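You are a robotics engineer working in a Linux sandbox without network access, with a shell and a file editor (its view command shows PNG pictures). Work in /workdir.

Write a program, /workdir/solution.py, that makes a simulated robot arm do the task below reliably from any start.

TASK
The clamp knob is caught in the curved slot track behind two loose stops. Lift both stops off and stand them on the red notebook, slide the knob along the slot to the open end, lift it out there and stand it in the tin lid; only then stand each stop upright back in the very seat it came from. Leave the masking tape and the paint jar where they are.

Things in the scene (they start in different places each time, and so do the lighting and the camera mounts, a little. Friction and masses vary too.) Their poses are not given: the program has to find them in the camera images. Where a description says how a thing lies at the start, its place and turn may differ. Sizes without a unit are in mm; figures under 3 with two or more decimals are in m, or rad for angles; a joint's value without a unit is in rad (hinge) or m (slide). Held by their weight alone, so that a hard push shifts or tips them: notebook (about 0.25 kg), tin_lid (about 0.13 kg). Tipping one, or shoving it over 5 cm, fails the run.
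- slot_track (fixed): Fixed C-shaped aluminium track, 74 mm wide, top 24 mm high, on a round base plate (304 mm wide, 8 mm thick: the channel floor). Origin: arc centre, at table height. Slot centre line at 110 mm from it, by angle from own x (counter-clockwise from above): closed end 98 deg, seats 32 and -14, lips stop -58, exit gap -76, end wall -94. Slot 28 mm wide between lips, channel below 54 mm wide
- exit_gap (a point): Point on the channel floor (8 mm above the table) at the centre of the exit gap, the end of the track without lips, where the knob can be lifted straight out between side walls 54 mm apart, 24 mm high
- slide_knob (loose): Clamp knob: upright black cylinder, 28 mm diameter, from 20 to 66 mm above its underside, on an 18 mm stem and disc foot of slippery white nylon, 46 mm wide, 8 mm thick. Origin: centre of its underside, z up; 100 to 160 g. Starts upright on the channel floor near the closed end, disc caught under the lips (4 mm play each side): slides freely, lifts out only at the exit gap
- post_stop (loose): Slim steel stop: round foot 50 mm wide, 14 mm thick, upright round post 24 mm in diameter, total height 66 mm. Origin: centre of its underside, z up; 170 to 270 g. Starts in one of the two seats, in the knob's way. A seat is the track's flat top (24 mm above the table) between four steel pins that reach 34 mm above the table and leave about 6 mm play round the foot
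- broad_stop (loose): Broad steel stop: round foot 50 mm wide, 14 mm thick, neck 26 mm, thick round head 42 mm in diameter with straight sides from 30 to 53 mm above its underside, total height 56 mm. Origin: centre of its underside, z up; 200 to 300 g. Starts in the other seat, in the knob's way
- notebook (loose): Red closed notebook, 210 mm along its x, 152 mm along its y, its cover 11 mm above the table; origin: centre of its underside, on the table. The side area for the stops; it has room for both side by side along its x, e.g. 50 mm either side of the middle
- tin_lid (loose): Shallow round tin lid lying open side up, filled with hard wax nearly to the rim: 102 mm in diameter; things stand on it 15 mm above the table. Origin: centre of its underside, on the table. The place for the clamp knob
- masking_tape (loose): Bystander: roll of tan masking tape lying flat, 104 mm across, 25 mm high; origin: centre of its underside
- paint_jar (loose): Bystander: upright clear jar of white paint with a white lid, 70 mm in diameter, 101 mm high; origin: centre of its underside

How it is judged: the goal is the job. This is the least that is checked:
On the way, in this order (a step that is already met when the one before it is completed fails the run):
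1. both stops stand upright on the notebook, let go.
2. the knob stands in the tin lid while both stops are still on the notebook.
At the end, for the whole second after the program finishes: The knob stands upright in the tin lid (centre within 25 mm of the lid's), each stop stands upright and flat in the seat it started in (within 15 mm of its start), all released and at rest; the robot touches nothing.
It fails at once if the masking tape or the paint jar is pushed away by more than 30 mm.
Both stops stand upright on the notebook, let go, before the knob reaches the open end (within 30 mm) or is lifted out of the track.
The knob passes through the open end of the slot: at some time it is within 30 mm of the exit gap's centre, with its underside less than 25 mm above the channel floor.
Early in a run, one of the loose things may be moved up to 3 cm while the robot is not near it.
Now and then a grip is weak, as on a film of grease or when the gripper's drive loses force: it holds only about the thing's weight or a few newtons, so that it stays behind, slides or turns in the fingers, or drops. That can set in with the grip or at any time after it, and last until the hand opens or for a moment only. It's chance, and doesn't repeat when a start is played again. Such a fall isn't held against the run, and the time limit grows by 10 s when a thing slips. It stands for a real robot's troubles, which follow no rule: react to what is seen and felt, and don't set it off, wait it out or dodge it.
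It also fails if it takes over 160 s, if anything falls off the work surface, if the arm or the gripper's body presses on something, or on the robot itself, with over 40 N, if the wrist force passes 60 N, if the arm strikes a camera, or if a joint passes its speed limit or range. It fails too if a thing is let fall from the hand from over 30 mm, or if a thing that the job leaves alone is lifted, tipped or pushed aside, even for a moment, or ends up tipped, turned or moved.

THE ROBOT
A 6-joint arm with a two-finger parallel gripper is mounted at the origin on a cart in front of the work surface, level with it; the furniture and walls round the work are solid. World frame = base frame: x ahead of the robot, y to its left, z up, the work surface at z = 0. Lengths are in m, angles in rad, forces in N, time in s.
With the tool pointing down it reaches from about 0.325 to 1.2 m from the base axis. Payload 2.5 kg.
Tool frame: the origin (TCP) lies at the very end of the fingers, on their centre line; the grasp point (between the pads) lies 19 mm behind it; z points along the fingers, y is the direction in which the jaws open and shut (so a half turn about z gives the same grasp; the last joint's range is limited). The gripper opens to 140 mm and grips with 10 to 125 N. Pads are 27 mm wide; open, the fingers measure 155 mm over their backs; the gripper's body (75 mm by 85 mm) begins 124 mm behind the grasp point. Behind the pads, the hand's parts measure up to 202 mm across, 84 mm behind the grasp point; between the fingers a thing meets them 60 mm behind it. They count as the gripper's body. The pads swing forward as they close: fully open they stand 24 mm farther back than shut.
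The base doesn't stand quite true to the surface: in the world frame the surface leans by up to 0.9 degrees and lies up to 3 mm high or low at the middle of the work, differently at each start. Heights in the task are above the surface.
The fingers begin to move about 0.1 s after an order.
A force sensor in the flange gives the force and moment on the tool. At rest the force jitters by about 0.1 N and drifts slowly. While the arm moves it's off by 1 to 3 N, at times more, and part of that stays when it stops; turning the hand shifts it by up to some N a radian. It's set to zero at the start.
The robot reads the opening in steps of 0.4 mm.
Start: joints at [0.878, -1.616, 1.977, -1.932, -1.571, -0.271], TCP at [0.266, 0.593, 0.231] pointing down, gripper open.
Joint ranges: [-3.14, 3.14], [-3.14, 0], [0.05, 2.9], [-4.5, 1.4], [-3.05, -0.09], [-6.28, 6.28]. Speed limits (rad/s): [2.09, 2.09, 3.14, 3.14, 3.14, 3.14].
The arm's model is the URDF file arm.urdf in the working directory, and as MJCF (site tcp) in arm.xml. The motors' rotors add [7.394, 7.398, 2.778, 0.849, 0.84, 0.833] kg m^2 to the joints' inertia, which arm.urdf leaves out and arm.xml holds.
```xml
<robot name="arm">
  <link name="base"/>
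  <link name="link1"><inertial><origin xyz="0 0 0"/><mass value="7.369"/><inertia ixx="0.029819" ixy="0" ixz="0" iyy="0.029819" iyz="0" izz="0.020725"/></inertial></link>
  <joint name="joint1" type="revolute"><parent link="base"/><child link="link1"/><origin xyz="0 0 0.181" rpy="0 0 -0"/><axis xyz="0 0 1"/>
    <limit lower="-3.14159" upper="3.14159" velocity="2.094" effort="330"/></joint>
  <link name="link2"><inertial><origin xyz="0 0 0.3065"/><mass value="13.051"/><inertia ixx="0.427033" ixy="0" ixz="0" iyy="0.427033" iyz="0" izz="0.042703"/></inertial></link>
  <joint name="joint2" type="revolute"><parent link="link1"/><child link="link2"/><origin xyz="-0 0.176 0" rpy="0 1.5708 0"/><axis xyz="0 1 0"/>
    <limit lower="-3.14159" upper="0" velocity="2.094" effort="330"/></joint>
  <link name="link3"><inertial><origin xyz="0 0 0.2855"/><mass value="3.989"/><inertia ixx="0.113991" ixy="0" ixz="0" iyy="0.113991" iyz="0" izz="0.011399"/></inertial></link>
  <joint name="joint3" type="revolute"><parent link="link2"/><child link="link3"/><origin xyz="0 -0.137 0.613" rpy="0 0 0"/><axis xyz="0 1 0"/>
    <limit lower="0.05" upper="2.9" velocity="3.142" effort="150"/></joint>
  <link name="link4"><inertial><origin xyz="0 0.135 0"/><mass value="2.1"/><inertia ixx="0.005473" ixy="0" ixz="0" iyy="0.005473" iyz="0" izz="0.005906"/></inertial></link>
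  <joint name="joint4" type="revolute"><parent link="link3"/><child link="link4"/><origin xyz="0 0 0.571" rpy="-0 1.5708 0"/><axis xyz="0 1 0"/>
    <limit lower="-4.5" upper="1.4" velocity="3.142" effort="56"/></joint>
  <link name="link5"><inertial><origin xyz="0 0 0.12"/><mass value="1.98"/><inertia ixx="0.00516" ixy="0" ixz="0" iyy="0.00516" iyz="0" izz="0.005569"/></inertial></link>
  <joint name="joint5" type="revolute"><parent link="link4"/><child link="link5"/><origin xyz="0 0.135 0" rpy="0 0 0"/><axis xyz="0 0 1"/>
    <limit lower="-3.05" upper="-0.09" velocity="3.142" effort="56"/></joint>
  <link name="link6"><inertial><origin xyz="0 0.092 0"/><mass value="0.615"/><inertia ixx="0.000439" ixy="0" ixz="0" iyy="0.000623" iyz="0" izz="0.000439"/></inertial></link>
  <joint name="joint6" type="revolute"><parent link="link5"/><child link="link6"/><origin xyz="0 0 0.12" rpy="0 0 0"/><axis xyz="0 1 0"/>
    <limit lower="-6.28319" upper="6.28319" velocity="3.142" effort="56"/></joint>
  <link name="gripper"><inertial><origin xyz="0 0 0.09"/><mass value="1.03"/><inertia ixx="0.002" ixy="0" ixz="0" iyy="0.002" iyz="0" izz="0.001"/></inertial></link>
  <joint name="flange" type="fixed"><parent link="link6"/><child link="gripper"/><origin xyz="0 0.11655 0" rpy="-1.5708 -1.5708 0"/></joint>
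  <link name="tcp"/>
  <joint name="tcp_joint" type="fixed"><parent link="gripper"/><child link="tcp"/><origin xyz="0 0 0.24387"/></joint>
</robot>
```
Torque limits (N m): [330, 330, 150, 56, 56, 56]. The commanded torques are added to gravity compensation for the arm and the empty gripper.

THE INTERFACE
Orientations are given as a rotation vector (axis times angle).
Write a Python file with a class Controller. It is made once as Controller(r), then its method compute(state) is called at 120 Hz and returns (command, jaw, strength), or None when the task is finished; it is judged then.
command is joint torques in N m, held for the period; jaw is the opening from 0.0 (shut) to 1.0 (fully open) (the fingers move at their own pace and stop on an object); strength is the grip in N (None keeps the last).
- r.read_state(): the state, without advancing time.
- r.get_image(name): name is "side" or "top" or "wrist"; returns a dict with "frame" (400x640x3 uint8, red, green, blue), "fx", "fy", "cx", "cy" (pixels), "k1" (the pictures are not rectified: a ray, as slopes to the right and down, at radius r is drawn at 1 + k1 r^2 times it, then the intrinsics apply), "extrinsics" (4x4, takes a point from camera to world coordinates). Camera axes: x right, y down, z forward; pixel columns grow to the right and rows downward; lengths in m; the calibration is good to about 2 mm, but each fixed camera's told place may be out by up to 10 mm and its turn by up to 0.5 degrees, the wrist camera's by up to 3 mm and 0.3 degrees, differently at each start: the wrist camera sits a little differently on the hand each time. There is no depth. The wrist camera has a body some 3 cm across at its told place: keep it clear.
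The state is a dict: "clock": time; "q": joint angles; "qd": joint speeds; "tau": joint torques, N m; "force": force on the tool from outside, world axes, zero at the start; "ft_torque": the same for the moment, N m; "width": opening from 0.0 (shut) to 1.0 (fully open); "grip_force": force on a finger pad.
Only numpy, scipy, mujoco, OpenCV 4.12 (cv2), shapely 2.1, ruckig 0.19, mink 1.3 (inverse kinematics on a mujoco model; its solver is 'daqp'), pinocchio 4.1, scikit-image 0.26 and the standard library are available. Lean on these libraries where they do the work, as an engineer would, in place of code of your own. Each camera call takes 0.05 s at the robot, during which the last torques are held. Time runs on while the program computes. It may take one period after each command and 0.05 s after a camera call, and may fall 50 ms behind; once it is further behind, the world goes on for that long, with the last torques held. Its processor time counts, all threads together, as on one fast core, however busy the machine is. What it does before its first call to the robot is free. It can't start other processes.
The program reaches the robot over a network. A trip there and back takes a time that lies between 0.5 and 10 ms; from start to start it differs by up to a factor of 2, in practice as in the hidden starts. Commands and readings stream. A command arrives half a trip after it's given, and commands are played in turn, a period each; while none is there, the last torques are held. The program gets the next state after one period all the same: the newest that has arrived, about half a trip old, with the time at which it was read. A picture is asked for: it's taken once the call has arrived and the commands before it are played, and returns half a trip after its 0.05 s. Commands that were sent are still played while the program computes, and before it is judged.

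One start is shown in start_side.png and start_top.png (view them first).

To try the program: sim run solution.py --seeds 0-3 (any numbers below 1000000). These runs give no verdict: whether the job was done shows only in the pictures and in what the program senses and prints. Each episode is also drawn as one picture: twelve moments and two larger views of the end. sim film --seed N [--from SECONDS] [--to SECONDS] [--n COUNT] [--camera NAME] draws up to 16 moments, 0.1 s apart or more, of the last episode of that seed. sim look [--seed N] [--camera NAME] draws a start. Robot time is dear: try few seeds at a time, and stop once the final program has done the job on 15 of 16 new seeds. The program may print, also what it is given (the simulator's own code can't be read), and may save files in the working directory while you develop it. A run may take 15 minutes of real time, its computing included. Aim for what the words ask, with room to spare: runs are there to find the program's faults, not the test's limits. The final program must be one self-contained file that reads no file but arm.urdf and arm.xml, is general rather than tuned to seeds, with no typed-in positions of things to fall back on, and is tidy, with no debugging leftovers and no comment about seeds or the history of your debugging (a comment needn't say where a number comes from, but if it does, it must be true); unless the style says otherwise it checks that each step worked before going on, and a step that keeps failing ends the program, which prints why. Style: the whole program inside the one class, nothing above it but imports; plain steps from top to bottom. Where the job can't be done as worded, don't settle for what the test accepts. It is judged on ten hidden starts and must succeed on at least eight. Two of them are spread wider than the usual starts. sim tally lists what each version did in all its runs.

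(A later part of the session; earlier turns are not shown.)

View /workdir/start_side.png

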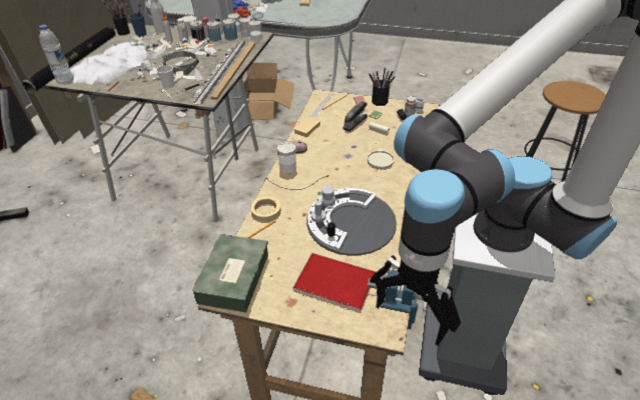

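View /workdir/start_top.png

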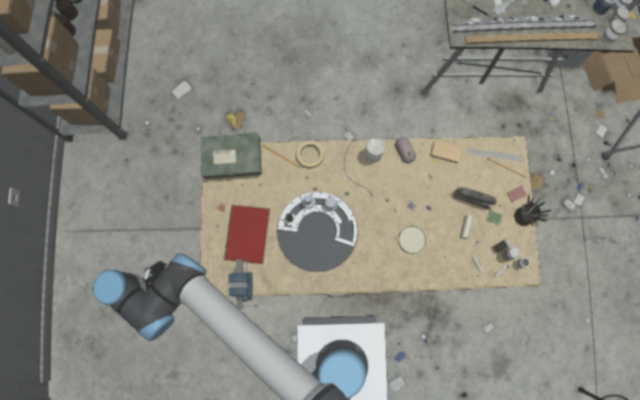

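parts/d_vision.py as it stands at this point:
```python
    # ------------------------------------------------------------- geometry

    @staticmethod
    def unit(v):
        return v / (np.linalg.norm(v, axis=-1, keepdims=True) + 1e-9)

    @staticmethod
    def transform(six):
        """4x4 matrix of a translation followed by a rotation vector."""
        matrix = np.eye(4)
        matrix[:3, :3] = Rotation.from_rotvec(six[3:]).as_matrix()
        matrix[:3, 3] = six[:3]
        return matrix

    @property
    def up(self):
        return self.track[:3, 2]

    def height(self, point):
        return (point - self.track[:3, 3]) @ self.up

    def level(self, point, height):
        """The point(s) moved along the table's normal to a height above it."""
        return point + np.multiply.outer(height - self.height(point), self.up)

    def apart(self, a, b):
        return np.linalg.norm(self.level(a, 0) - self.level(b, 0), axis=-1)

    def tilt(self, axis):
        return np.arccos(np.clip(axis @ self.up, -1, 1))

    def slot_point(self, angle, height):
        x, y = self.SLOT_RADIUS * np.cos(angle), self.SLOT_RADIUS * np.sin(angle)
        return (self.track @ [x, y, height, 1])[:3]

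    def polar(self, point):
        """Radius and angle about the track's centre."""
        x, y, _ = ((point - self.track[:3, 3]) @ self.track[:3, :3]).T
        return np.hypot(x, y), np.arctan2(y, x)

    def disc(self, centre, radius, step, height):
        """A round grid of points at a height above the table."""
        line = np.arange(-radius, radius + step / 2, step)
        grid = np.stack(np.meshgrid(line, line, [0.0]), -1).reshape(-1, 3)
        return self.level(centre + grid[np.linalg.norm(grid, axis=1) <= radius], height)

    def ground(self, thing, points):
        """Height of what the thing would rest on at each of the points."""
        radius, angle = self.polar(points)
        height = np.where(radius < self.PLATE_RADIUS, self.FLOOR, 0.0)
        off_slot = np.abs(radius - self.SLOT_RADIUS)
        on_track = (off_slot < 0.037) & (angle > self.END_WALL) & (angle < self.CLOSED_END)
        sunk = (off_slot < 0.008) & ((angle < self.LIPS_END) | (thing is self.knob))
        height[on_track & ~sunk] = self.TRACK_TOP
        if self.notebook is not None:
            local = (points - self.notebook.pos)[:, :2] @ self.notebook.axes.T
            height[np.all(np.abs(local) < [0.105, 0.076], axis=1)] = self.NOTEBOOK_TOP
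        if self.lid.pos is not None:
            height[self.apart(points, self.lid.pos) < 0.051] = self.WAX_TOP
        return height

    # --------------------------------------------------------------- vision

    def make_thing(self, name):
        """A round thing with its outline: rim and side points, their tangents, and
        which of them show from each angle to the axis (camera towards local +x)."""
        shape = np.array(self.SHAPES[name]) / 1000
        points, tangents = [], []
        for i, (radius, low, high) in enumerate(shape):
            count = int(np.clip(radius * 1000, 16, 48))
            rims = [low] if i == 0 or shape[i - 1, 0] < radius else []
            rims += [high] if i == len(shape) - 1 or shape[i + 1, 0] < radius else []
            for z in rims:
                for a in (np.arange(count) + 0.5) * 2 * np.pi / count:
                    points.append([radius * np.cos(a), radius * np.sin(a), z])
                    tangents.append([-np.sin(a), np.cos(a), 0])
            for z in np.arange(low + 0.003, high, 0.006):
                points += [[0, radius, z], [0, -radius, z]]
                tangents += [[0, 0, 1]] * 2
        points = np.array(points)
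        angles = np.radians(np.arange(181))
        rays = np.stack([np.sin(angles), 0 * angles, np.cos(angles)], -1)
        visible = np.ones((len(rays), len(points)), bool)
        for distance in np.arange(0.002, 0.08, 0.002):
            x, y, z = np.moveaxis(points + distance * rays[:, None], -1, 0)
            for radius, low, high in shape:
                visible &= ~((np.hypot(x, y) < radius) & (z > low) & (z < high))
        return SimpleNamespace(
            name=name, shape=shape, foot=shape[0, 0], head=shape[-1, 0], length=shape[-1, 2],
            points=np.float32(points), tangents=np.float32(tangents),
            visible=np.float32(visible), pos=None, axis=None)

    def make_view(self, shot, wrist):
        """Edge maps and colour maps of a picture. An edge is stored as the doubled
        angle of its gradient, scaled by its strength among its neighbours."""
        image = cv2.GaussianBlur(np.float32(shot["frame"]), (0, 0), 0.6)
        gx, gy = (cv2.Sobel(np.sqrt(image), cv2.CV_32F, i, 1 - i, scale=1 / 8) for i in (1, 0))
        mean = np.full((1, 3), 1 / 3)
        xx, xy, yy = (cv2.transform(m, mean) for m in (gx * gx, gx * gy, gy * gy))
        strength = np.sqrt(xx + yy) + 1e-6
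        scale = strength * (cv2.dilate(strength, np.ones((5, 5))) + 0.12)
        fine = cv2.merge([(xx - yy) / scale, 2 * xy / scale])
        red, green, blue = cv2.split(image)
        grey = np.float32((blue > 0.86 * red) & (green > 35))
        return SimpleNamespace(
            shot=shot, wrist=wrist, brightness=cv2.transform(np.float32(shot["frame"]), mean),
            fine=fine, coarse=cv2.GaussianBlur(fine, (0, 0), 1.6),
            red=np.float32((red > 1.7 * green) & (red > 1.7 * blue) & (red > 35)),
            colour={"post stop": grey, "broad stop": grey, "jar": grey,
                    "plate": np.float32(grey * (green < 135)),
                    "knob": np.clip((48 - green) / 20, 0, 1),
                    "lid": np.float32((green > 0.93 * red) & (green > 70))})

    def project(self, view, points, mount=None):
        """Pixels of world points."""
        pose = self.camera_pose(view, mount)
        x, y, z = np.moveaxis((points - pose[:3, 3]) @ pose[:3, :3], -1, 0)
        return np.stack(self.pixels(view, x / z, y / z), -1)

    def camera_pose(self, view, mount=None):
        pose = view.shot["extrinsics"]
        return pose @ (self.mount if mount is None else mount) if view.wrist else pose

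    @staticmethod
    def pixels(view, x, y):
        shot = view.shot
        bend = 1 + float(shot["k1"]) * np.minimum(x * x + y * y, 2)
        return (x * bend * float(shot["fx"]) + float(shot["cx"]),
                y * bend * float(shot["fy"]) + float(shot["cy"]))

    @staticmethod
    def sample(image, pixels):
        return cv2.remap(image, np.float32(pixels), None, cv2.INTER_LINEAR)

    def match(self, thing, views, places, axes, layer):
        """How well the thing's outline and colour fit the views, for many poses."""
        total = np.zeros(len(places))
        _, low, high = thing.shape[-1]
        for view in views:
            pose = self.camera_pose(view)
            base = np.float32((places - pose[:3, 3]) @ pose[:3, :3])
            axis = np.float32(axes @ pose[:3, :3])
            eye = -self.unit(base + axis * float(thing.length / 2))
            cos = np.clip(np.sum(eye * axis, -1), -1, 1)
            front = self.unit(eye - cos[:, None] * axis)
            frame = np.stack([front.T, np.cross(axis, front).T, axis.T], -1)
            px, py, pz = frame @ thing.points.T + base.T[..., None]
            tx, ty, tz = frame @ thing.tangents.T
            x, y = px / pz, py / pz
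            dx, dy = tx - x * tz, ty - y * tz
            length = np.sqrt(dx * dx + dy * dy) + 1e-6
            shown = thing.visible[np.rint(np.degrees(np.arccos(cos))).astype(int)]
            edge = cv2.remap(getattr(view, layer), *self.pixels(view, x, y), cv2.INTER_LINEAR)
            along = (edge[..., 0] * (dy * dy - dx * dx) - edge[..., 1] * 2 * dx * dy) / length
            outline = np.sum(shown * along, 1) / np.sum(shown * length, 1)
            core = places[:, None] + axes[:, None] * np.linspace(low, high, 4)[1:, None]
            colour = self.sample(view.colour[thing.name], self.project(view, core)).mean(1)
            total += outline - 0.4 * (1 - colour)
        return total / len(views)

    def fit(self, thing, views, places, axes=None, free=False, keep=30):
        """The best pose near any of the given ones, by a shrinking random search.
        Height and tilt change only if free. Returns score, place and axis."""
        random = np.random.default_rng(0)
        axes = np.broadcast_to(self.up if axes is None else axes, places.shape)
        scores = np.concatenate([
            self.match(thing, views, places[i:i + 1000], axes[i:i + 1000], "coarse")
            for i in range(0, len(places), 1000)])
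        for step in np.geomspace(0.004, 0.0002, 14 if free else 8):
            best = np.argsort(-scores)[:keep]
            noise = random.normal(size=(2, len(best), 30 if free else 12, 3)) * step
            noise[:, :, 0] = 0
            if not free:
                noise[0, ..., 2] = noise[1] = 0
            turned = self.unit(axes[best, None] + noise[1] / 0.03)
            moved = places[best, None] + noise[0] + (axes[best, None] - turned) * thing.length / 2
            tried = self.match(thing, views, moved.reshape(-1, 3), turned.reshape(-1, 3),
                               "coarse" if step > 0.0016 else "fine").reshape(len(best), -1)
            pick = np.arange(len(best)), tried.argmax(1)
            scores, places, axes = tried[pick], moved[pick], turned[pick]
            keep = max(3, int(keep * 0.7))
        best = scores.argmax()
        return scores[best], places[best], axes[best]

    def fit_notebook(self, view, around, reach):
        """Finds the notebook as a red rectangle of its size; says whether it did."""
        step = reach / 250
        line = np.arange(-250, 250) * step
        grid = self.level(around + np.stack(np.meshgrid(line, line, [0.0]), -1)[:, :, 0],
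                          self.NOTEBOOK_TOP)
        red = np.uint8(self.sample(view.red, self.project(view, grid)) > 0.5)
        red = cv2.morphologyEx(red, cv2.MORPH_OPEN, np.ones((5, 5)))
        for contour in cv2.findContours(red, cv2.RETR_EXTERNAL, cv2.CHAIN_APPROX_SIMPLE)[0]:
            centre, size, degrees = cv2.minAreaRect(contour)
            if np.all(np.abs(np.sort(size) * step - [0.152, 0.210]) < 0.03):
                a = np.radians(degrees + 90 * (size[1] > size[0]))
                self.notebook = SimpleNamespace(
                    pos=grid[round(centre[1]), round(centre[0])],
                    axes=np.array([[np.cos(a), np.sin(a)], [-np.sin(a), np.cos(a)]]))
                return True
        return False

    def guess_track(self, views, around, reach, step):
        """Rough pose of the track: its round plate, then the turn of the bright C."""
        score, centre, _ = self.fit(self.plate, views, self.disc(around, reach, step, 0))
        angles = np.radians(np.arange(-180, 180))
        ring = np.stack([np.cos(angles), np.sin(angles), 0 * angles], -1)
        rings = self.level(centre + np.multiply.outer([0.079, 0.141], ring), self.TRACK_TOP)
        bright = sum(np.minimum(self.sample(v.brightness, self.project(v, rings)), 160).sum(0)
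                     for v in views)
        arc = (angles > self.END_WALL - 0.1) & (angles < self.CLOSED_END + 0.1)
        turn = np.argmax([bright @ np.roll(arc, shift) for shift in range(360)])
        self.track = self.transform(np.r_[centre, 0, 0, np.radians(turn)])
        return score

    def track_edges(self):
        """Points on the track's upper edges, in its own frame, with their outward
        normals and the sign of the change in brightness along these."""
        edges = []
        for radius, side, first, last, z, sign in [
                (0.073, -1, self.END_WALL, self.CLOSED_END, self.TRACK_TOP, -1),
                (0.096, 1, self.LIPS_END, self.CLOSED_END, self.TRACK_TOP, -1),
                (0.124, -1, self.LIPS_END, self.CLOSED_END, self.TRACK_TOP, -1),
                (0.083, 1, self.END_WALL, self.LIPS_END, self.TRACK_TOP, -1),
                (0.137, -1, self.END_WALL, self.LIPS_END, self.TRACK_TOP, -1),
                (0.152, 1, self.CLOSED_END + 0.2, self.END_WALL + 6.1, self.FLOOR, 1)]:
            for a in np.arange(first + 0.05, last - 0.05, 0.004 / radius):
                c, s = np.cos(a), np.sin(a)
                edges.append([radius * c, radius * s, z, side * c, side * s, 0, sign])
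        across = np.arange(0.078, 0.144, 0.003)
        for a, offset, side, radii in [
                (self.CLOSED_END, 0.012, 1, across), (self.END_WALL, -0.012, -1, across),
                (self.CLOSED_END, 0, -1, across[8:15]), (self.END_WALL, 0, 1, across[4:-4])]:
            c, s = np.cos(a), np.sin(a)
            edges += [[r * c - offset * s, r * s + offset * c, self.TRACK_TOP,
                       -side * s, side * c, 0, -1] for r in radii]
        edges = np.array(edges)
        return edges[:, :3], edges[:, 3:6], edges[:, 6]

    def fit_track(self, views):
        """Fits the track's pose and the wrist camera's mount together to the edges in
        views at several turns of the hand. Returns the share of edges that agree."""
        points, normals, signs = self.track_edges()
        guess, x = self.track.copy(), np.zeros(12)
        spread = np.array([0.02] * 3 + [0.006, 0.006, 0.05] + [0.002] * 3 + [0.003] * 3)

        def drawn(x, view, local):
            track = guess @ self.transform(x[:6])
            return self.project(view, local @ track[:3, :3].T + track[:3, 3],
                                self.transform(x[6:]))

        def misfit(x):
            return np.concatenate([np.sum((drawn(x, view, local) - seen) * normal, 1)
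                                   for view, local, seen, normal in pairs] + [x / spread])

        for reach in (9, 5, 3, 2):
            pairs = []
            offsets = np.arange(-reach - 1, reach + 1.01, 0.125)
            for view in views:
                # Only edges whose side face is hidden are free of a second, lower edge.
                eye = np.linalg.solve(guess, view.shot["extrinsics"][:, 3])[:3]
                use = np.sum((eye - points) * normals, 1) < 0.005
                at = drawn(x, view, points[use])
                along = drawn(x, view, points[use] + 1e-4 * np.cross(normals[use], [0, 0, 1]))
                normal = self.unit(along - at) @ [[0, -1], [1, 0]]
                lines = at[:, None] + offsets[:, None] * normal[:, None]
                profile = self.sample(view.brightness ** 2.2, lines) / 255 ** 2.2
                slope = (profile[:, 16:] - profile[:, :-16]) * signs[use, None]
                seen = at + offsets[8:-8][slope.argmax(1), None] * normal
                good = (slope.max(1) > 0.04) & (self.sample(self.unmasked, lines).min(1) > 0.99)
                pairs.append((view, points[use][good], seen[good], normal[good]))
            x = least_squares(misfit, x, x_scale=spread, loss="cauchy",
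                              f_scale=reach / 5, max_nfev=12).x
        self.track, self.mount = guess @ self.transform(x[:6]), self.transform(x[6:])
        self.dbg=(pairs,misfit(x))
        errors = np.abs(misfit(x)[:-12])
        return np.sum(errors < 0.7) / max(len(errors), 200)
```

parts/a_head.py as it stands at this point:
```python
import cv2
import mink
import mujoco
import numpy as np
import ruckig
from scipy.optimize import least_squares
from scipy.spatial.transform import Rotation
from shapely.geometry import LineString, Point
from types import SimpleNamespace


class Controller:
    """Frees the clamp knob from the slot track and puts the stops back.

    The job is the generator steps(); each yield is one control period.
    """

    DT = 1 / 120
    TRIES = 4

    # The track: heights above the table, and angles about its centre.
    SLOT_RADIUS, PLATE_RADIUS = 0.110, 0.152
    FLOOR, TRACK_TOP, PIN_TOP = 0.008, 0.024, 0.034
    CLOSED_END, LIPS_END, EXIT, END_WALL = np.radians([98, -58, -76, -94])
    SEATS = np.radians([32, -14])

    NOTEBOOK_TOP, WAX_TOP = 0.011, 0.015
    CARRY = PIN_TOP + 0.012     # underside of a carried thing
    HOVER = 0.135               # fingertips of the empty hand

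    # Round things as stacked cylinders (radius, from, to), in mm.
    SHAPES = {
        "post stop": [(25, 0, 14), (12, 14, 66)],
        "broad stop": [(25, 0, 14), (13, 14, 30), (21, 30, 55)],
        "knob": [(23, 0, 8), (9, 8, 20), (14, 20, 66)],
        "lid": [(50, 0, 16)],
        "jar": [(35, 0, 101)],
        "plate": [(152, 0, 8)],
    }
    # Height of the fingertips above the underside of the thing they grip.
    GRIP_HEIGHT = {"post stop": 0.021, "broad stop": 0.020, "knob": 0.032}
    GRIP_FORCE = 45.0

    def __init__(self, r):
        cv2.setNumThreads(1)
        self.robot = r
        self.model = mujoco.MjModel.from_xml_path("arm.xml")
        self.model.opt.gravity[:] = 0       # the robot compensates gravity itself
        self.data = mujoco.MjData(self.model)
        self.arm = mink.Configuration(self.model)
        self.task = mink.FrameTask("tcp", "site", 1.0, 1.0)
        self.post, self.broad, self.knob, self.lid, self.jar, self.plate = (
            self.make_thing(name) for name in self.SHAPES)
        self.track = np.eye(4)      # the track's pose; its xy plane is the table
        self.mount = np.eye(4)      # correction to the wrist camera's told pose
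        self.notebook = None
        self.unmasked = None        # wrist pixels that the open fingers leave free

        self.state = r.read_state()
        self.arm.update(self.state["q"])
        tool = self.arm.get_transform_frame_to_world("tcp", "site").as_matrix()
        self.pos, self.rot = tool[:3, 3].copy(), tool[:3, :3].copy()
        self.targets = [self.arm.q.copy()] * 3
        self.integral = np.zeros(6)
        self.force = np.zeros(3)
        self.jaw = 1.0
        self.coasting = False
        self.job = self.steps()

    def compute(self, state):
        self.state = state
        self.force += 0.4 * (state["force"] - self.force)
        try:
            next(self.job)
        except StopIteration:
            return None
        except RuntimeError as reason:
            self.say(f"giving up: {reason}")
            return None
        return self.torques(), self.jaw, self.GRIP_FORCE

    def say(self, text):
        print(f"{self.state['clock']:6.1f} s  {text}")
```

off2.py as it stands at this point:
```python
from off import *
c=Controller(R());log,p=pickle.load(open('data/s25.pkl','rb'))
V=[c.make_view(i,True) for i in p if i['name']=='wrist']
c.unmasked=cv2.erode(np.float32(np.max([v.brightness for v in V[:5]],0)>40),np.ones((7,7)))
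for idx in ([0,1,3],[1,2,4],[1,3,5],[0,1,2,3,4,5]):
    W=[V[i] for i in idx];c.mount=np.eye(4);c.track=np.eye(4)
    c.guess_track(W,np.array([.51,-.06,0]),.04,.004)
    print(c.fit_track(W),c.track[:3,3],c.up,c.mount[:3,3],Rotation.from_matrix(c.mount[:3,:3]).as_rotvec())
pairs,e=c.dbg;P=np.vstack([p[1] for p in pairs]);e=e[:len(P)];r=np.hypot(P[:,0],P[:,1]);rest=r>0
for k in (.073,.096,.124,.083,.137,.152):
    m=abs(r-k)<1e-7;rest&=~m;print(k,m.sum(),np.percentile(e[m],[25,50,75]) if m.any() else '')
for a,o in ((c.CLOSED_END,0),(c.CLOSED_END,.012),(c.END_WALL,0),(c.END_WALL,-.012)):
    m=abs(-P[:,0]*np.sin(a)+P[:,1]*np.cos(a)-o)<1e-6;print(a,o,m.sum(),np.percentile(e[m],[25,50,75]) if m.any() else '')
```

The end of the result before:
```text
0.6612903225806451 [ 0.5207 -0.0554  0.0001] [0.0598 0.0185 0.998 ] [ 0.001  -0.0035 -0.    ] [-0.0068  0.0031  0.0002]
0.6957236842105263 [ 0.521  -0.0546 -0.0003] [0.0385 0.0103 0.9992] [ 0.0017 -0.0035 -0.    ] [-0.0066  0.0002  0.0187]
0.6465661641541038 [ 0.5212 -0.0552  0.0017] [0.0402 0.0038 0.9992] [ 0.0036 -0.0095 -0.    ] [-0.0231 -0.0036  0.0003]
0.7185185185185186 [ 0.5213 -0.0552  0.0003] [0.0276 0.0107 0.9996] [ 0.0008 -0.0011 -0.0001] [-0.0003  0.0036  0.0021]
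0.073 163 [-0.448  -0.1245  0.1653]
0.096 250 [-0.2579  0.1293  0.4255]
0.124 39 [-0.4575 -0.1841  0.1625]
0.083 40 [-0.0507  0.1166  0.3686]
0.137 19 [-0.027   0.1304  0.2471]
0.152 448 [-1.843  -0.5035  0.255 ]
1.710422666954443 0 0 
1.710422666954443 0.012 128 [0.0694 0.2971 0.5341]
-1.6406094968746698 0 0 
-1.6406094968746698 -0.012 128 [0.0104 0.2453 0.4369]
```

```bash
cd /workdir; python - <<'E'
s=open('parts/d_vision.py').read()
s=s[:s.index("    def track_edges")]+'''    def track_edges(self):
        """Points on the track's upper edges, in its own frame, with their outward
        normals and their kind: 0 metal on plate, 1 plate on wood, 2 metal on wood."""
        edges = []
        for radius, side, first, last, z, kind in [
                (0.073, -1, self.END_WALL, self.CLOSED_END, self.TRACK_TOP, 0),
                (0.096, 1, self.LIPS_END, self.CLOSED_END, self.TRACK_TOP, 0),
                (0.124, -1, self.LIPS_END, self.CLOSED_END, self.TRACK_TOP, 0),
                (0.083, 1, self.END_WALL, self.LIPS_END, self.TRACK_TOP, 0),
                (0.137, -1, self.END_WALL, self.LIPS_END, self.TRACK_TOP, 0),
                (0.152, 1, self.CLOSED_END + 0.2, self.END_WALL + 6.1, self.FLOOR, 1),
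                (0.147, 1, self.END_WALL, self.CLOSED_END, self.TRACK_TOP, 2)]:
            for a in np.arange(first + 0.05, last - 0.05, 0.004 / radius):
                c, s = np.cos(a), np.sin(a)
                edges.append([radius * c, radius * s, z, side * c, side * s, 0, kind])
        for a, side in (self.CLOSED_END, 1), (self.END_WALL, -1):
            c, s, wall = np.cos(a), np.sin(a), 0.012 * side
            edges += [[r * c - wall * s, r * s + wall * c, self.TRACK_TOP,
                       -side * s, side * c, 0, 0] for r in np.arange(0.078, 0.144, 0.003)]
        edges = np.array(edges)
        return edges[:, :3], edges[:, 3:6], edges[:, 6].astype(int)

    def fit_track(self, views):
        """Fits the track's pose, the wrist camera's mount and the shift that blur gives
        each kind of edge, all to views at several turns of the hand. Returns the share
        of edge points that agree."""
        points, normals, kinds = self.track_edges()
        guess, x = self.track.copy(), np.zeros(15)
        spread = np.repeat([0.02, 0.006, 0.05, 0.0015, 0.002, 0.2], [3, 2, 1, 3, 3, 3])

        def drawn(x, view, local):
            track = guess @ self.transform(x[:6])
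            return self.project(view, local @ track[:3, :3].T + track[:3, 3],
                                self.transform(x[6:12]))

        def misfit(x):
            return np.concatenate([x / spread] + [
                np.sum((drawn(x, view, points[i]) - seen) * normal, 1) + x[12 + kinds[i]]
                for view, i, seen, normal in pairs])

        for reach in (9, 5, 3, 2):
            pairs = []
            offsets = np.arange(-reach - 1, reach + 1.01, 0.125)
            for view in views:
                at = drawn(x, view, points)
                along = drawn(x, view, points + 1e-4 * np.cross(normals, [0, 0, 1]))
                normal = self.unit(along - at) @ [[0, -1], [1, 0]]
                lines = at[:, None] + offsets[:, None] * normal[:, None]
                red, green, blue = cv2.split(self.sample(np.float32(view.shot["frame"]), lines))
                profile = np.where(kinds[:, None] == 0, -green, 500 * (red - blue) / (red + 60))
                slope = profile[:, 16:] - profile[:, :-16]
                seen = at + offsets[8:-8][slope.argmax(1), None] * normal
                # A side face that shows adds a second edge, so such points are left out.
                eye = np.linalg.solve(guess, view.shot["extrinsics"][:, 3])[:3]
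                facing = np.sum(self.unit(eye - points) * normals, 1)
                good = ((facing < np.choose(kinds, [0.3, 0.02, -0.35])) & (slope.max(1) > 20)
                        & (self.sample(self.unmasked, lines).min(1) > 0.99))
                pairs.append((view, good, seen[good], normal[good]))
            x = least_squares(misfit, x, x_scale=spread, loss="soft_l1",
                              f_scale=reach / 6, max_nfev=12).x
        self.track, self.mount = guess @ self.transform(x[:6]), self.transform(x[6:12])
        self.dbg=x
        errors = np.abs(misfit(x)[len(x):])
        return np.sum(errors < 0.7) / max(len(errors), 200)
'''
s=s.replace('"lid": [(50, 0, 16)]','"lid": [(49, 15, 17)]')
open('parts/d_vision.py','w').write(s)
E
sed -i '/^pairs,e=/,$d; s/as_rotvec())/as_rotvec(),c.dbg[12:])/' off2.py; python off2.py
```

```text
0.9586349534643226 [ 0.5213 -0.0551  0.001 ] [0.0113 0.0044 0.9999] [ 0.0011 -0.0013 -0.0001] [-0.0012  0.0025  0.0023] [ 0.1188 -0.979   0.1873]
0.9391675560298826 [ 0.5212 -0.0552  0.0009] [0.0091 0.0047 0.9999] [ 0.0012 -0.0009 -0.0001] [-0.0003  0.0022  0.0007] [ 0.0862 -0.8004  0.1559]
0.9307262569832402 [ 0.5214 -0.0551  0.0012] [0.0083 0.0053 1.    ] [ 0.001  -0.0015 -0.0001] [-0.002   0.003   0.0028] [ 0.1277 -0.9134  0.0455]
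0.9454148471615721 [ 0.5213 -0.0551  0.0013] [0.011  0.0053 0.9999] [ 0.001  -0.0014 -0.0001] [-0.0017  0.0029  0.0027] [ 0.1163 -1.0468  0.1397]
```

```bash
cd /workdir; sed -i '/self.dbg=x/d' parts/d_vision.py; sed -i 's/"lid": \[(50, 0, 16)\]/"lid": [(49, 15, 17)]/; s/^from shapely.geometry import LineString, Point/from shapely.geometry import LineString, MultiPoint, Point/' parts/a_head.py
cat > parts/b_job.py <<'E'
    # -------------------------------------------------------------- the job

    def steps(self):
        # 1. Find everything.
        yield from self.survey()
        stops = sorted((self.post, self.broad), key=lambda s: self.apart(s.pos, self.notebook.pos))

        # 2. Stand both stops on the notebook, and check them against a fresh look at it.
        for tolerance in 0.010, 0.030:
            yield from self.find_notebook()
            along = np.r_[self.notebook.axes[0], 0] * np.sign(self.notebook.axes[0, 0])
            for stop, side in zip(stops, (-1, 1)):
                spot = self.level(self.notebook.pos + 0.046 * side * along, self.NOTEBOOK_TOP)
                yield from self.bring(stop, spot, tolerance)
        self.say("both stops stand on the notebook")

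        # 3. Slide the knob along the slot, lift it out at the gap and stand it in the lid.
        yield from self.find_lid()
        yield from self.locate(self.knob)
        if not self.in_channel(self.knob):
            self.say("the knob is NOT in the slot as the task says: feeding it in "
                     "to the closed end, to do the job from there")
            yield from self.bring(self.knob, self.slot_point(self.EXIT, self.FLOOR), 0.008)
            yield from self.bring(self.knob, self.slot_point(self.CLOSED_END - 0.35, self.FLOOR),
                                  0.015)
        yield from self.bring(self.knob, self.level(self.lid.pos, self.WAX_TOP), 0.010)
        yield from self.find_lid()
        yield from self.bring(self.knob, self.level(self.lid.pos, self.WAX_TOP), 0.014)
        self.say("the knob stands in the lid")

        # 4. Stand each stop back in its own seat, then check both again.
        for stop in stops[::-1] + stops:
            yield from self.bring(stop, stop.seat, 0.007)
        self.say("done: both stops are back in their seats")

    # ------------------------------------------------------- finding things

    def survey(self):
        top = yield from self.look("top")
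        if self.guess_track([top], self.AHEAD, 0.45, 0.01) < 0.3:
            raise RuntimeError("the top camera shows no track")
        if not self.fit_notebook(top, self.AHEAD, 0.7):
            raise RuntimeError("the top camera shows no notebook")
        for thing in self.lid, self.jar:
            _, thing.pos, thing.axis = self.fit(thing, [top], self.disc(self.AHEAD, 0.6, 0.008, 0))
        rough = self.track[:3, 3].copy()

        for attempt in range(2):
            views = []
            for x, y, yaw in (-0.04, 0.15, 0.3), (0.11, 0.04, -1.57), (-0.04, -0.15, -0.3), \
                    (-0.04, -0.04, 1.3):
                yield from self.move(rough + [x, y, 0.145 + 0.04 * attempt], self.pointing_down(yaw))
                views.append((yield from self.look()))
            lit = np.max([view.brightness for view in views], 0) > 40
            self.unmasked = cv2.erode(np.float32(lit), np.ones((7, 7)))
            self.guess_track(views, rough, 0.05, 0.004)
            if self.fit_track(views) > 0.7:
                break
        else:
            raise RuntimeError("the track's outline doesn't fit the wrist pictures")
        yield from self.settle()

        for thing in self.lid, self.jar, self.notebook:
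            thing.pos = thing.pos + self.track[:3, 3] - rough
        _, self.jar.pos, _ = self.fit(self.jar, views, self.disc(self.jar.pos, 0.04, 0.005, 0))
        places = self.disc(self.track[:3, 3], 0.22, 0.005, 0)
        _, self.knob.pos, self.knob.axis = self.fit(
            self.knob, views, self.level(places, self.ground(self.knob, places)))
        seats = [self.slot_point(angle, self.TRACK_TOP) for angle in self.SEATS]
        post, broad = ([self.fit(stop, views, self.disc(seat, 0.009, 0.003, self.TRACK_TOP), keep=5)
                        for seat in seats] for stop in (self.post, self.broad))
        i = int(post[1][0] + broad[0][0] > post[0][0] + broad[1][0])
        for stop, fits, k in (self.post, post, i), (self.broad, broad, 1 - i):
            (_, stop.pos, stop.axis), stop.seat = fits[k], seats[k]

    def find_notebook(self):
        for attempt in range(self.TRIES):
            view = yield from self.look_at(self.notebook.pos, [0.06, 0], 0.15 + 0.04 * attempt)
            if self.fit_notebook(view, self.notebook.pos, 0.25):
                return
        raise RuntimeError("the notebook is not where the top camera showed it")

    def find_lid(self):
        elsewhere = self.disc(self.AHEAD, 0.6, 0.008, 0)
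        for _ in range(self.TRIES):
            view = yield from self.look_at(self.lid.pos, [0.05, 0], self.HOVER)
            score, pos, _ = self.fit(self.lid, [view], self.disc(self.lid.pos, 0.06, 0.003, 0))
            if score > self.GOOD_FIT:
                self.lid.pos = pos
                return
            elsewhere = elsewhere[self.apart(elsewhere, self.lid.pos) > 0.04]
            yield from self.move(*self.parked)
            top = yield from self.look("top")
            _, self.lid.pos, _ = self.fit(self.lid, [top], elsewhere)
        raise RuntimeError("the tin lid can't be found")

    def locate(self, thing):
        """Updates the thing's pose: by one look if it stands where it should, else by a search."""
        if self.tilt(thing.axis) < self.UPRIGHT:
            _, rot = self.plan_grasp(thing)
            yield from self.move(self.level(thing.pos, self.HOVER), rot)
            view = yield from self.look()
            places = self.disc(thing.pos, 0.006, 0.002, self.ground(thing, thing.pos[None])[0])
            score, pos, axis = self.fit(thing, [view], places, keep=8)
            if score > self.GOOD_FIT and self.apart(pos, thing.pos) < 0.003:
                thing.pos, thing.axis = pos, axis
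                return
        for height, reach in (self.HOVER, 0.07), (0.18, 0.18), (0.3, 0.35):
            score = yield from self.search(thing, height, reach)
            if score > self.GOOD_FIT:
                return
        raise RuntimeError(f"the {thing.name} can't be found")

    def search(self, thing, height, reach):
        """Looks from three sides for the thing standing, leaning or lying near its last place."""
        views = []
        for offset in [0.04, -0.08], [0.14, 0], [0.04, 0.08]:
            views.append((yield from self.look_at(thing.pos, offset, height)))
        cells = self.disc(thing.pos, reach, 0.005, 0)
        for other in self.others(thing):
            cells = cells[self.apart(cells, other.pos) > other.foot + 0.01]
        cells = self.level(cells, self.ground(thing, cells))
        standing = self.fit(thing, views, cells)

        # Any other pose has the thing's head at a place that shows its colour in all views.
        heads = cells[:, None] + np.multiply.outer([0.014, 0.022, 0.032, 0.042], self.up)
        colour = np.mean([self.sample(view.colour[thing.name], self.project(view, heads))
                          for view in views], 0)
        heads = heads[colour >= 0.65 * colour.max()]
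        random = np.random.default_rng(0)
        best = self.fit(thing, views, np.tile(standing[1], (6, 1)), free=True)
        for _ in range(int(np.clip(len(heads) / 800, 1, 8))):
            yield from self.settle()
            tilt, heading = random.uniform([0.15, 0], [2.1, 2 * np.pi], (25000, 2)).T
            axes = self.leaning(np.minimum(tilt, self.lying_tilt(thing)), heading)
            places = random.choice(heads, len(axes)) - self.HEAD_HEIGHT * axes
            best = max(best, self.fit(thing, views, places, axes, free=True, keep=80),
                       key=lambda found: found[0])
        if standing[0] > best[0] - 0.035:
            best = standing
        if best[0] > self.GOOD_FIT:
            _, thing.pos, thing.axis = best
        return best[0]

    def look_at(self, point, offset, height):
        """A wrist picture with the point at an offset (ahead, left) from the fingertips."""
        pos = self.level(point - np.r_[offset, 0], height)
        pos[:2] *= max(1, 0.36 / np.linalg.norm(pos[:2]))
        yield from self.move(pos, self.pointing_down(0))
        return (yield from self.look())

    def look(self, camera="wrist"):
        yield from self.settle()
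        return self.make_view(self.robot.get_image(camera), camera == "wrist")

    # ------------------------------------------------------------- handling

    def bring(self, thing, goal, tolerance):
        """Handles the thing until it is seen standing at the goal."""
        for attempt in range(2 * self.TRIES):
            self.jaw = self.opening(thing) / self.STROKE
            yield from self.locate(thing)
            if (self.tilt(thing.axis) < self.UPRIGHT and self.apart(thing.pos, goal) < tolerance
                    and abs(self.height(thing.pos) - self.height(goal)) < 0.005):
                return
            if attempt:
                self.say(f"the {thing.name} is {1000 * self.apart(thing.pos, goal):.0f} mm from "
                         f"its goal and leans {np.degrees(self.tilt(thing.axis)):.0f} deg")
            if (yield from self.grasp(thing)):
                yield from self.deliver(thing, goal)
            yield from self.release(thing)
        raise RuntimeError(f"the {thing.name} keeps missing its goal")

    def grasp(self, thing):
        pos, rot = self.plan_grasp(thing)
        back = pos - 0.06 * rot[:, 2]
        yield from self.move(self.level(back, self.HOVER), rot)
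        free = ((yield from self.move(back, rot, 0.15, self.pushed(12)))
                and (yield from self.move(pos, rot, 0.06, self.pushed(7))))
        thing.blocked = not free
        if not free:
            self.say(f"the fingers met something on their way to the {thing.name}")
            return False
        self.jaw = 0.0
        yield from self.wait(0.6)
        self.held_width = self.state["width"] * self.STROKE
        if abs(self.held_width - 2 * thing.head) > 0.01:
            self.say(f"the fingers missed the {thing.name}")
            return False
        # The jaws centre the thing and square it to the pads.
        self.held_pos = (thing.pos - pos) @ rot * [1, 0, 1]
        self.held_axis = self.unit(thing.axis @ rot * [1, 0, 1])
        return True

    def deliver(self, thing, goal):
        """Takes the gripped thing towards the goal, and sets it down wherever that ends."""
        if thing is self.knob and self.in_channel(thing):
            radius, angle = self.polar(goal)
            stays_in = abs(radius - self.SLOT_RADIUS) < 0.001
            if not (yield from self.slide(angle if stays_in else self.EXIT)) or stays_in:
                return (yield from self.set_down(thing))

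        rise = self.CARRY - self.height(thing.pos) + self.overhang(thing, thing.axis)
        lifted = yield from self.move(self.pos + max(rise, 0.01) * self.up, self.rot, 0.06,
                                      self.pushed(14))
        if lifted and (yield from self.still_held(thing)):
            pos, rot = self.plan_placing(thing, goal)
            yield from self.carry(thing, pos, rot)
        yield from self.set_down(thing)

    def slide(self, last):
        """Leads the gripped knob along the slot, just clear of the floor, to an angle."""
        first = self.polar(self.knob.pos)[1]
        rot, offset = self.rot, self.rot @ self.held_pos

        def path(u):
            return self.slot_point(first + u * (last - first), self.FLOOR + 0.001) - offset, rot

        jammed = self.pushed(14)
        done = ((yield from self.move(*path(0), 0.02, jammed))
                and (yield from self.follow(path, abs(last - first) * self.SLOT_RADIUS / 0.06,
                                            lambda: jammed() or self.emptied())))
        if not done:
            self.say("the knob stuck or slipped in the slot")
        return done and (yield from self.still_held(self.knob))

    def carry(self, thing, pos, rot):
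        """Carries the thing low, round the other things, to above a pose of the hand."""
        middle = self.held_pos + self.held_axis * thing.length / 2
        start, end = self.pos + self.rot @ middle, pos + rot @ middle
        height = max(self.height(start), self.CARRY + thing.length / 2)
        route = self.plan_route(thing, start, self.level(end, height))
        turn, seconds = self.turning(rot)
        length = np.linalg.norm(np.diff(route(np.linspace(0, 1, 20)), axis=0), axis=1).sum()
        bumped = self.pushed(9)
        if not (yield from self.follow(lambda u: (route(u) - turn(u) @ middle, turn(u)),
                                       max(length / 0.13, seconds),
                                       lambda: bumped() or self.emptied())):
            self.say(f"the {thing.name} slipped or met something on the way")

    def set_down(self, thing):
        """Lowers the hand until the thing is felt to land."""
        if not self.emptied():
            yield from self.wait(0.25)
            base = self.pos + self.rot @ self.held_pos
            gap = (self.height(base) - self.ground(thing, base[None])[0]
                   - self.overhang(thing, self.rot @ self.held_axis))
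            weight = self.force[2]
            for drop, speed in (gap - 0.003, 0.03), (0.008, 0.008):
                if drop > 0 and not (yield from self.move(
                        self.pos - drop * self.up, self.rot, speed,
                        lambda: self.force[2] - weight > 4 or self.emptied())):
                    break
        thing.pos, thing.axis = self.pos + self.rot @ self.held_pos, self.rot @ self.held_axis

    def release(self, thing):
        self.jaw = self.opening(thing) / self.STROKE
        yield from self.wait(0.45)
        yield from self.move(self.pos - 0.055 * self.rot[:, 2], self.rot, 0.15)
        yield from self.move(self.level(self.pos, self.HOVER), self.rot)

    def still_held(self, thing):
        """Checks by eye that the thing sits in the fingers as it was gripped."""
        view = yield from self.look()
        slips = np.arange(-0.004, 0.05, 0.001)
        places = self.pos + self.rot @ self.held_pos - np.multiply.outer(slips, self.up)
        axes = np.tile(self.rot @ self.held_axis, (len(slips), 1))
        slip = slips[self.match(thing, [view], places, axes, "coarse").argmax()]
        if slip < 0.008 and not self.emptied():
            return True
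        self.say(f"the {thing.name} slipped in the fingers")
        self.held_pos = self.held_pos - slip * self.up @ self.rot
        return False

    def emptied(self):
        return self.state["width"] * self.STROKE < self.held_width - 0.004

    def pushed(self, limit):
        """A test that holds once the force on the hand differs from now by the limit."""
        start = self.force.copy()
        return lambda: np.linalg.norm(self.force - start) > limit

    # ------------------------------------------------------------- planning

    def plan_grasp(self, thing):
        """Pose of the hand for gripping the thing: along its axis as far as there is room."""
        tilt = self.tilt(thing.axis)
        if tilt < self.UPRIGHT:
            pos = thing.pos + (self.GRIP_HEIGHT[thing.name] + 0.012 * thing.blocked) * thing.axis
            return min(((pos, self.pointing_down(yaw)) for yaw in np.linspace(-1.6, 1.6, 17)),
                       key=lambda pose: self.crowding(thing, *pose))
        poses = [self.leaning_grasp(thing.pos, thing.axis, min(tilt, lean))
                 for lean in (self.MAX_LEAN, 0.7, 0.35, 0)]
        limit = self.crowding(thing, *poses[-1]) + 1
        return next(pose for pose in poses[3 * thing.blocked:]
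                    if self.crowding(thing, *pose) < limit)

    def leaning_grasp(self, pos, axis, lean):
        """Grasp of a tilted thing's head with level jaws, the hand leaning towards its top."""
        hinge = self.unit(np.cross(self.up, axis))
        yaw = (np.arctan2(hinge[1], hinge[0]) % np.pi) - np.pi / 2
        rot = Rotation.from_rotvec(lean * hinge).as_matrix() @ self.pointing_down(yaw)
        depth = 0.007 if self.tilt(axis) > 1 else 0.014
        return pos + self.HEAD_HEIGHT * axis + depth * rot[:, 2], rot

    def plan_placing(self, thing, goal):
        """Pose of the hand for standing the held thing at the goal. A thing held askew is
        stood on the free part of the base plate instead, to be gripped afresh; one held
        crosswise is laid there, turned so that the next grasp can stand it up."""
        askew = np.arccos(np.clip(-self.held_axis[2], -1, 1))
        spots = [goal] if askew < 0.25 else [
            (self.track @ [x, y, self.FLOOR, 1])[:3]
            for x, y in ((-0.02, 0), (-0.08, 0), (-0.08, 0.05), (-0.08, -0.05))]
        lay = askew > self.MAX_LEAN + 0.2
        axis = self.rot @ self.held_axis
        hinge = self.unit(np.cross(self.up, axis))
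        righting = Rotation.from_rotvec((lay * self.lying_tilt(thing) - self.tilt(axis)) * hinge)
        options = []
        for spot in spots:
            for turn in np.linspace(-3, 3, 31):
                rot = (Rotation.from_rotvec(turn * self.up) * righting).as_matrix() @ self.rot
                axis = rot @ self.held_axis
                base = spot + self.overhang(thing, axis) * self.up
                base[:2] -= lay * axis[:2] * thing.length / 2
                pos = base - rot @ self.held_pos
                cost = self.crowding(thing, pos, rot)
                if lay:
                    cost += self.crowding(thing, *self.leaning_grasp(base, axis, self.MAX_LEAN))
                options.append((cost, pos, rot))
        return min(options, key=lambda option: option[0])[1:]

    def crowding(self, thing, pos, rot):
        """Cost of a pose of the hand: each of its parts that touches something adds about 1."""
        half = self.opening(thing) / 2
        finger = np.array([[0, half + 0.005, -0.014, 0.014], [0, half + 0.008, -0.038, 0.016],
                           [0, half + 0.015, -0.068, 0.022], [0, 0.065, -0.105, 0.030]])
        body = [[0, 0, -0.155, 0.048], [0, 0, -0.21, 0.05], [0.084, 0, -0.224, 0.025]]
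        balls = np.vstack([body, finger, finger * [1, -1, 1, 1]])
        centres, radii = pos + balls[:, :3] @ rot.T, balls[:, 3]
        radius, angle = self.polar(centres)
        gaps = [np.max([self.height(centres) - self.PIN_TOP,
                        np.abs(radius - self.SLOT_RADIUS) - 0.037,
                        (np.abs(angle) - self.CLOSED_END - 0.1) * radius], 0) - radii]
        for other in self.others(thing):
            gaps.append(np.maximum((centres - other.pos) @ self.up - other.length,
                                   self.apart(centres, other.pos) - other.foot) - radii)
        cost = np.sum(np.exp(-np.array(gaps) / 0.008))
        # The bench is cluttered beyond the work area, and the arm can't fold in on its base.
        area = MultiPoint([p[:2] for p in (self.track[:3, 3], self.notebook.pos, self.lid.pos)])
        for centre, size in zip(centres, radii[:len(body)]):
            if self.height(centre) - size < 0.11:
                cost += 2 * (area.convex_hull.distance(Point(centre[:2])) > 0.13)
        cost += 1000 * max(0, rot[:2, 2] @ self.unit(pos[:2]) - 0.25)
        # Other things being equal, the camera faces away from the robot.
        return cost + 0.03 * (1 + rot[1, 1])

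    def plan_route(self, thing, start, end):
        """The shortest bowed path that stays clear of the other things."""
        u = np.linspace(0, 1, 25)[:, None]
        side = self.unit(np.cross(self.up, end - start))

        def cost(points):
            line = LineString(points[:, :2])
            return line.length + sum(
                20 * max(0, other.foot + 0.06 - line.distance(Point(other.pos[:2])))
                for other in self.others(thing))

        points = min((start + u * (end - start) + 6.75 * bow * side * u * (1 - u) * skew
                      for bow in np.linspace(-0.12, 0.12, 13) for skew in (u, 1 - u, 0.6)), key=cost)
        run = np.cumsum(np.r_[0, np.linalg.norm(np.diff(points, axis=0), axis=1) + 1e-9])
        return CubicSpline(run / run[-1], points)

    def others(self, thing):
        return [other for other in (self.post, self.broad, self.knob, self.jar) if other is not thing]

    def in_channel(self, thing):
        radius, angle = self.polar(thing.pos)
        return (abs(radius - self.SLOT_RADIUS) < 0.012 and self.END_WALL < angle < self.CLOSED_END
                and self.height(thing.pos) < self.FLOOR + 0.006
                and self.tilt(thing.axis) < self.UPRIGHT)

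    @staticmethod
    def opening(thing):
        return 2 * thing.head + 0.03

    @staticmethod
    def lying_tilt(thing):
        return np.pi / 2 + np.arctan2(thing.foot - thing.head, thing.length - thing.shape[0, 2])

    def overhang(self, thing, axis):
        """How far the rim of the thing's foot reaches below the centre of its underside."""
        return thing.foot * np.sin(self.tilt(axis))

    def leaning(self, tilt, heading):
        local = [np.sin(tilt) * np.cos(heading), np.sin(tilt) * np.sin(heading), np.cos(tilt)]
        return np.stack(local, -1) @ self.track[:3, :3].T

    def pointing_down(self, yaw):
        """The hand square to the table, with its camera side turned to the yaw."""
        y = self.unit(np.cross([np.cos(yaw), np.sin(yaw), 0], self.up))
        return np.column_stack([np.cross(self.up, y), y, -self.up])

E
cat > parts/c_motion.py <<'E'
    # --------------------------------------------------------------- motion

    def move(self, pos, rot, speed=0.35, stop=None):
        """Moves the hand in a straight line. Returns False if stop() cut it short."""
        start = self.pos
        turn, seconds = self.turning(rot)
        return (yield from self.follow(lambda u: (start + u * (pos - start), turn(u)),
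                                       max(np.linalg.norm(pos - start) / speed, seconds), stop))

    def turning(self, rot):
        """The hand's turn to an orientation as a function of 0..1, and the time it needs.
        The yaw never passes behind the hand, so the last joint can't wind up."""
        flip = np.diag([1, -1, -1])
        first, last = (Rotation.from_matrix(r @ flip).as_euler("ZYX") for r in (self.rot, rot))
        return (lambda u: Rotation.from_euler("ZYX", first + u * (last - first)).as_matrix() @ flip,
                np.linalg.norm((last - first) / [1.5, 0.7, 0.7])
                * (1 + max(abs(first[1]), abs(last[1])) / 2))

    def follow(self, path, seconds, stop=None):
        """Runs through path(0..1), which takes the given seconds at full speed."""
        if seconds < 1e-4:
            return True
        if self.coasting:
            yield from self.wait(0.05)
        planner = ruckig.Ruckig(1, self.DT)
        order, step = ruckig.InputParameter(1), ruckig.OutputParameter(1)
        order.current_position, order.target_position = [0], [seconds]
        order.max_velocity, order.max_acceleration, order.max_jerk = [1], [4], [25]
        finished, result = True, ruckig.Result.Working
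        while result == ruckig.Result.Working:
            if finished and stop and stop():
                finished = False
                order.control_interface = ruckig.ControlInterface.Velocity
                order.max_acceleration, order.max_jerk = [25], [2000]
            result = planner.update(order, step)
            step.pass_to_input(order)
            self.pos, self.rot = path(step.new_position[0] / seconds)
            yield
        return finished

    def wait(self, seconds):
        self.coasting = False
        for _ in range(round(seconds / self.DT)):
            yield

    def settle(self):
        """Comes to rest, then sends a torque that is safe to hold while the program thinks."""
        yield from self.wait(0.2)
        self.coasting = True
        yield

    def torques(self):
        """Computed-torque control towards the hand's set pose."""
        self.task.set_target(mink.SE3.from_rotation_and_translation(
            mink.SO3.from_matrix(self.rot), self.pos))
        for _ in range(2):
            change = mink.solve_ik(self.arm, [self.task], 1.0, "daqp", damping=1e-6, limits=[])
            self.arm.integrate_inplace(change, 1.0)
        low, high = self.model.jnt_range.T
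        if np.any(self.arm.q < low + 0.03) or np.any(self.arm.q > high - 0.03):
            raise RuntimeError("the move would take a joint out of its range")
        before, now, after = self.targets = self.targets[1:] + [self.arm.q.copy()]
        if self.coasting:
            return self.steady

        acceleration = (before - 2 * now + after) / self.DT ** 2
        velocity = (now - before) / self.DT - acceleration * self.DT / 2
        error = before - self.state["q"]
        self.integral = np.clip(self.integral + 2000 * error * self.DT, -2, 2)
        self.data.qpos[:], self.data.qvel[:] = self.state["q"], velocity
        self.data.qacc[:] = (acceleration + 500 * error + self.integral
                             + 36 * (velocity - self.state["qd"]))
        mujoco.mj_inverse(self.model, self.data)
        torque = self.data.qfrc_inverse.copy()
        self.steady = self.steady + 0.12 * (torque - self.steady)
        return np.clip(torque, -self.MAX_TORQUE, self.MAX_TORQUE)

E
python - <<'E'
s=open('parts/a_head.py').read()
s=s.replace("from scipy.optimize","from scipy.interpolate import CubicSpline\nfrom scipy.optimize")
s=s.replace("    TRIES = 4\n","""    TRIES = 4
    MAX_TORQUE = np.array([150, 150, 80, 35, 35, 35])
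    STROKE = 0.140
    AHEAD = np.array([0.55, 0, 0])      # middle of the area searched with the top camera
    GOOD_FIT = 0.33             # least score of an outline that counts as found
    UPRIGHT = 0.12              # most tilt of a thing that counts as standing
    MAX_LEAN = 0.9              # of the hand, when it picks up a fallen thing
""")
s=s.replace("    GRIP_FORCE","    HEAD_HEIGHT = 0.042         # a point well inside the head of all three\n    GRIP_FORCE")
s=s.replace("self.integral = np.zeros(6)","self.integral, self.steady = np.zeros(6), np.zeros(6)")
s=s.replace("        self.targets =","        self.parked = self.pos, self.rot\n        self.held_pos = self.held_axis = self.held_width = None     # in the tool frame\n        self.targets =")
open('parts/a_head.py','w').write(s)
s=open('parts/d_vision.py').read().replace("pos=None, axis=None)","pos=None, axis=None, seat=None, blocked=False)")
open('parts/d_vision.py','w').write(s)
E
cat > parts/z_dev.py <<'E'

import pickle,os,time
Base=Controller
class Controller(Base):
    def __init__(s,r):
        np.set_printoptions(precision=4,suppress=True,linewidth=200)
        s.log=[];s.pics=[];s.ev=[];s.last=0;s.text=[]
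        super().__init__(r)
    def note(s,*a): s.text.append('%6.1f   '%s.state['clock']+' '.join(str(x) for x in a))
    def say(s,t): s.note('SAY',t);super().say(t)
    def compute(s,st):
        if st['clock']-s.last>.25: s.note('gap',round(st['clock']-s.last,2))
        s.last=st['clock']
        try: out=super().compute(st)
        except Exception:
            import traceback;print(traceback.format_exc());out=None
        s.log.append(np.r_[st['clock'],s.pos,st['force'],st['width']*140,st['grip_force'],s.targets[0]-st['q'],st['ft_torque'],st['q']])
        if out is None or (st['clock']>158 and not hasattr(s,'dumped')):
            s.dumped=1;n='data/r%d'%(int(s.pics[0]['frame'].sum())%100000)
            pickle.dump(dict(log=np.array(s.log),pics=s.pics,ev=s.ev,track=s.track,mount=s.mount,notebook=s.notebook,lid=s.lid.pos),open(n+'.pkl','wb'));open(n+'.txt','w').write('\n'.join(s.text)+'\n');print(n)
        return out
    def make_view(s,shot,w):
        shot['t']=s.state['clock'];shot['w']=w;shot['i']=len(s.pics);shot['hand']=(s.pos,s.rot,s.held_pos,s.held_axis);s.pics.append(shot);return super().make_view(shot,w)
    def fit(s,thing,views,*a,**k):
        r=super().fit(thing,views,*a,**k);ids=[v.shot['i'] for v in views];s.ev.append((thing.name,ids,r))
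        s.note('fit',len(s.ev)-1,thing.name,ids,'%.2f'%r[0],r[1],'h %.1f tilt %.0f'%(s.height(r[1])*1e3,np.degrees(s.tilt(r[2]))));return r
    def fit_track(s,v):
        r=super().fit_track(v);s.note('track',r,s.track[:3,3],s.up,s.mount[:3,3]);return r
    def match(s,thing,views,places,axes,layer):
        r=super().match(thing,views,places,axes,layer)
        if len(r)==54: s.note('inhand',thing.name,views[0].shot['i'],r.argmax()-4,r.max().round(2),r[::4].round(2))
        return r
    def set_down(s,t):
        yield from super().set_down(t);s.note('set',t.name,t.pos,'h %.1f'%(1e3*s.height(t.pos)),'w %.1f'%(1e3*s.held_width))
E
cat > build.sh <<'E'
cat parts/[a-d]_*.py > solution.py; cat solution.py parts/z_dev.py > dev.py
E
sh build.sh; time sim run dev.py --seeds 1; cat $(ls -t data/*.txt|head -1)
```

```text
seed 1: ran (58.24 s, 0.91 s of it while the program computed)
  peaks (forces smoothed over 0.04 s; joint_speed as a share of its limit): {'wrist_N': 8.66, 'joint_speed': 0.65}
  printed:
      41.5 s  both stops stand on the notebook
      56.8 s  giving up: the knob can't be found
    data/r26597
seed 1 drawn, picture: /workdir/pics/film_5_1.png
1 run
   0.2   fit 0 plate [0] 0.61 [ 0.5397 -0.0082  0.    ] h 0.0 tilt 0
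   0.2   fit 1 lid [0] 0.45 [0.5232 0.3237 0.    ] h 0.0 tilt 0
   0.2   fit 2 jar [0] 0.42 [ 0.7519 -0.1269  0.    ] h 0.0 tilt 0
   7.8   fit 3 plate [1, 2, 3, 4] 0.37 [ 0.5469 -0.0244  0.    ] h 0.0 tilt 0
   7.8   track 0.9233390119250426 [ 0.5481 -0.0259  0.0005] [0.0117 0.0001 0.9999] [ 0.0015 -0.0009 -0.0001]
   8.2   fit 4 jar [1, 2, 3, 4] -0.03 [ 0.7466 -0.1262 -0.0017] h 0.1 tilt 0
   8.2   fit 5 knob [1, 2, 3, 4] 0.03 [0.5079 0.079  0.009 ] h 8.0 tilt 0
   8.2   fit 6 post stop [1, 2, 3, 4] 0.24 [0.5956 0.0729 0.024 ] h 24.0 tilt 0
   8.2   fit 7 post stop [1, 2, 3, 4] 0.50 [0.6537 0.008  0.0233] h 24.0 tilt 0
   8.2   fit 8 broad stop [1, 2, 3, 4] 0.47 [0.5955 0.0729 0.024 ] h 24.0 tilt 0
   8.2   fit 9 broad stop [1, 2, 3, 4] 0.23 [0.6537 0.0081 0.0233] h 24.0 tilt 0
  11.9   fit 10 post stop [6] 0.47 [0.6535 0.0082 0.0233] h 24.0 tilt 0
  22.2   set post stop [ 0.3854 -0.3746  0.0137] h 11.2 w 22.3
  24.2   fit 11 post stop [8] 0.66 [ 0.3857 -0.3747  0.0134] h 11.0 tilt 0
  26.4   fit 12 broad stop [9] 0.45 [0.5947 0.0734 0.024 ] h 24.0 tilt 0
  36.6   set broad stop [ 0.4767 -0.3632  0.0127] h 11.3 w 39.8
  38.6   fit 13 broad stop [11] 0.64 [ 0.4771 -0.3631  0.0124] h 11.0 tilt 0
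  40.5   fit 14 post stop [13] 0.68 [ 0.3857 -0.3749  0.0134] h 11.0 tilt 0
  41.5   fit 15 broad stop [14] 0.63 [ 0.4771 -0.3632  0.0123] h 11.0 tilt 0
  41.5   SAY both stops stand on the notebook
  44.2   fit 16 lid [15] 0.55 [0.5288 0.3094 0.0007] h -0.1 tilt 0
  45.6   fit 17 knob [16] -0.10 [0.5064 0.0781 0.009 ] h 8.0 tilt 0
  48.8   fit 18 knob [17, 18, 19] -0.04 [0.5084 0.0773 0.009 ] h 8.0 tilt 0
  48.8   fit 19 knob [17, 18, 19] -0.01 [0.5081 0.0778 0.0043] h 3.3 tilt 1
  49.0   fit 20 knob [17, 18, 19] -0.15 [0.4359 0.068  0.0097] h 7.9 tilt 19
  52.5   fit 21 knob [20, 21, 22] -0.06 [0.374  0.0827 0.0026] h 0.1 tilt 0
  52.5   fit 22 knob [20, 21, 22] -0.06 [0.374  0.0829 0.0033] h 0.7 tilt 0
  52.8   fit 23 knob [20, 21, 22] -0.04 [0.3701 0.0728 0.0188] h 16.2 tilt 6
  56.4   fit 24 knob [23, 24, 25] -0.03 [ 0.202  -0.1149  0.0044] h -0.2 tilt 0
  56.4   fit 25 knob [23, 24, 25] 0.06 [ 0.1868 -0.1282  0.0226] h 17.8 tilt 31
  56.8   fit 26 knob [23, 24, 25] 0.09 [0.2575 0.2972 0.0698] h 65.9 tilt 109
  56.8   SAY giving up: the knob can't be found

real	1m22.556s
user	0m0.028s
sys	0m0.013s
```

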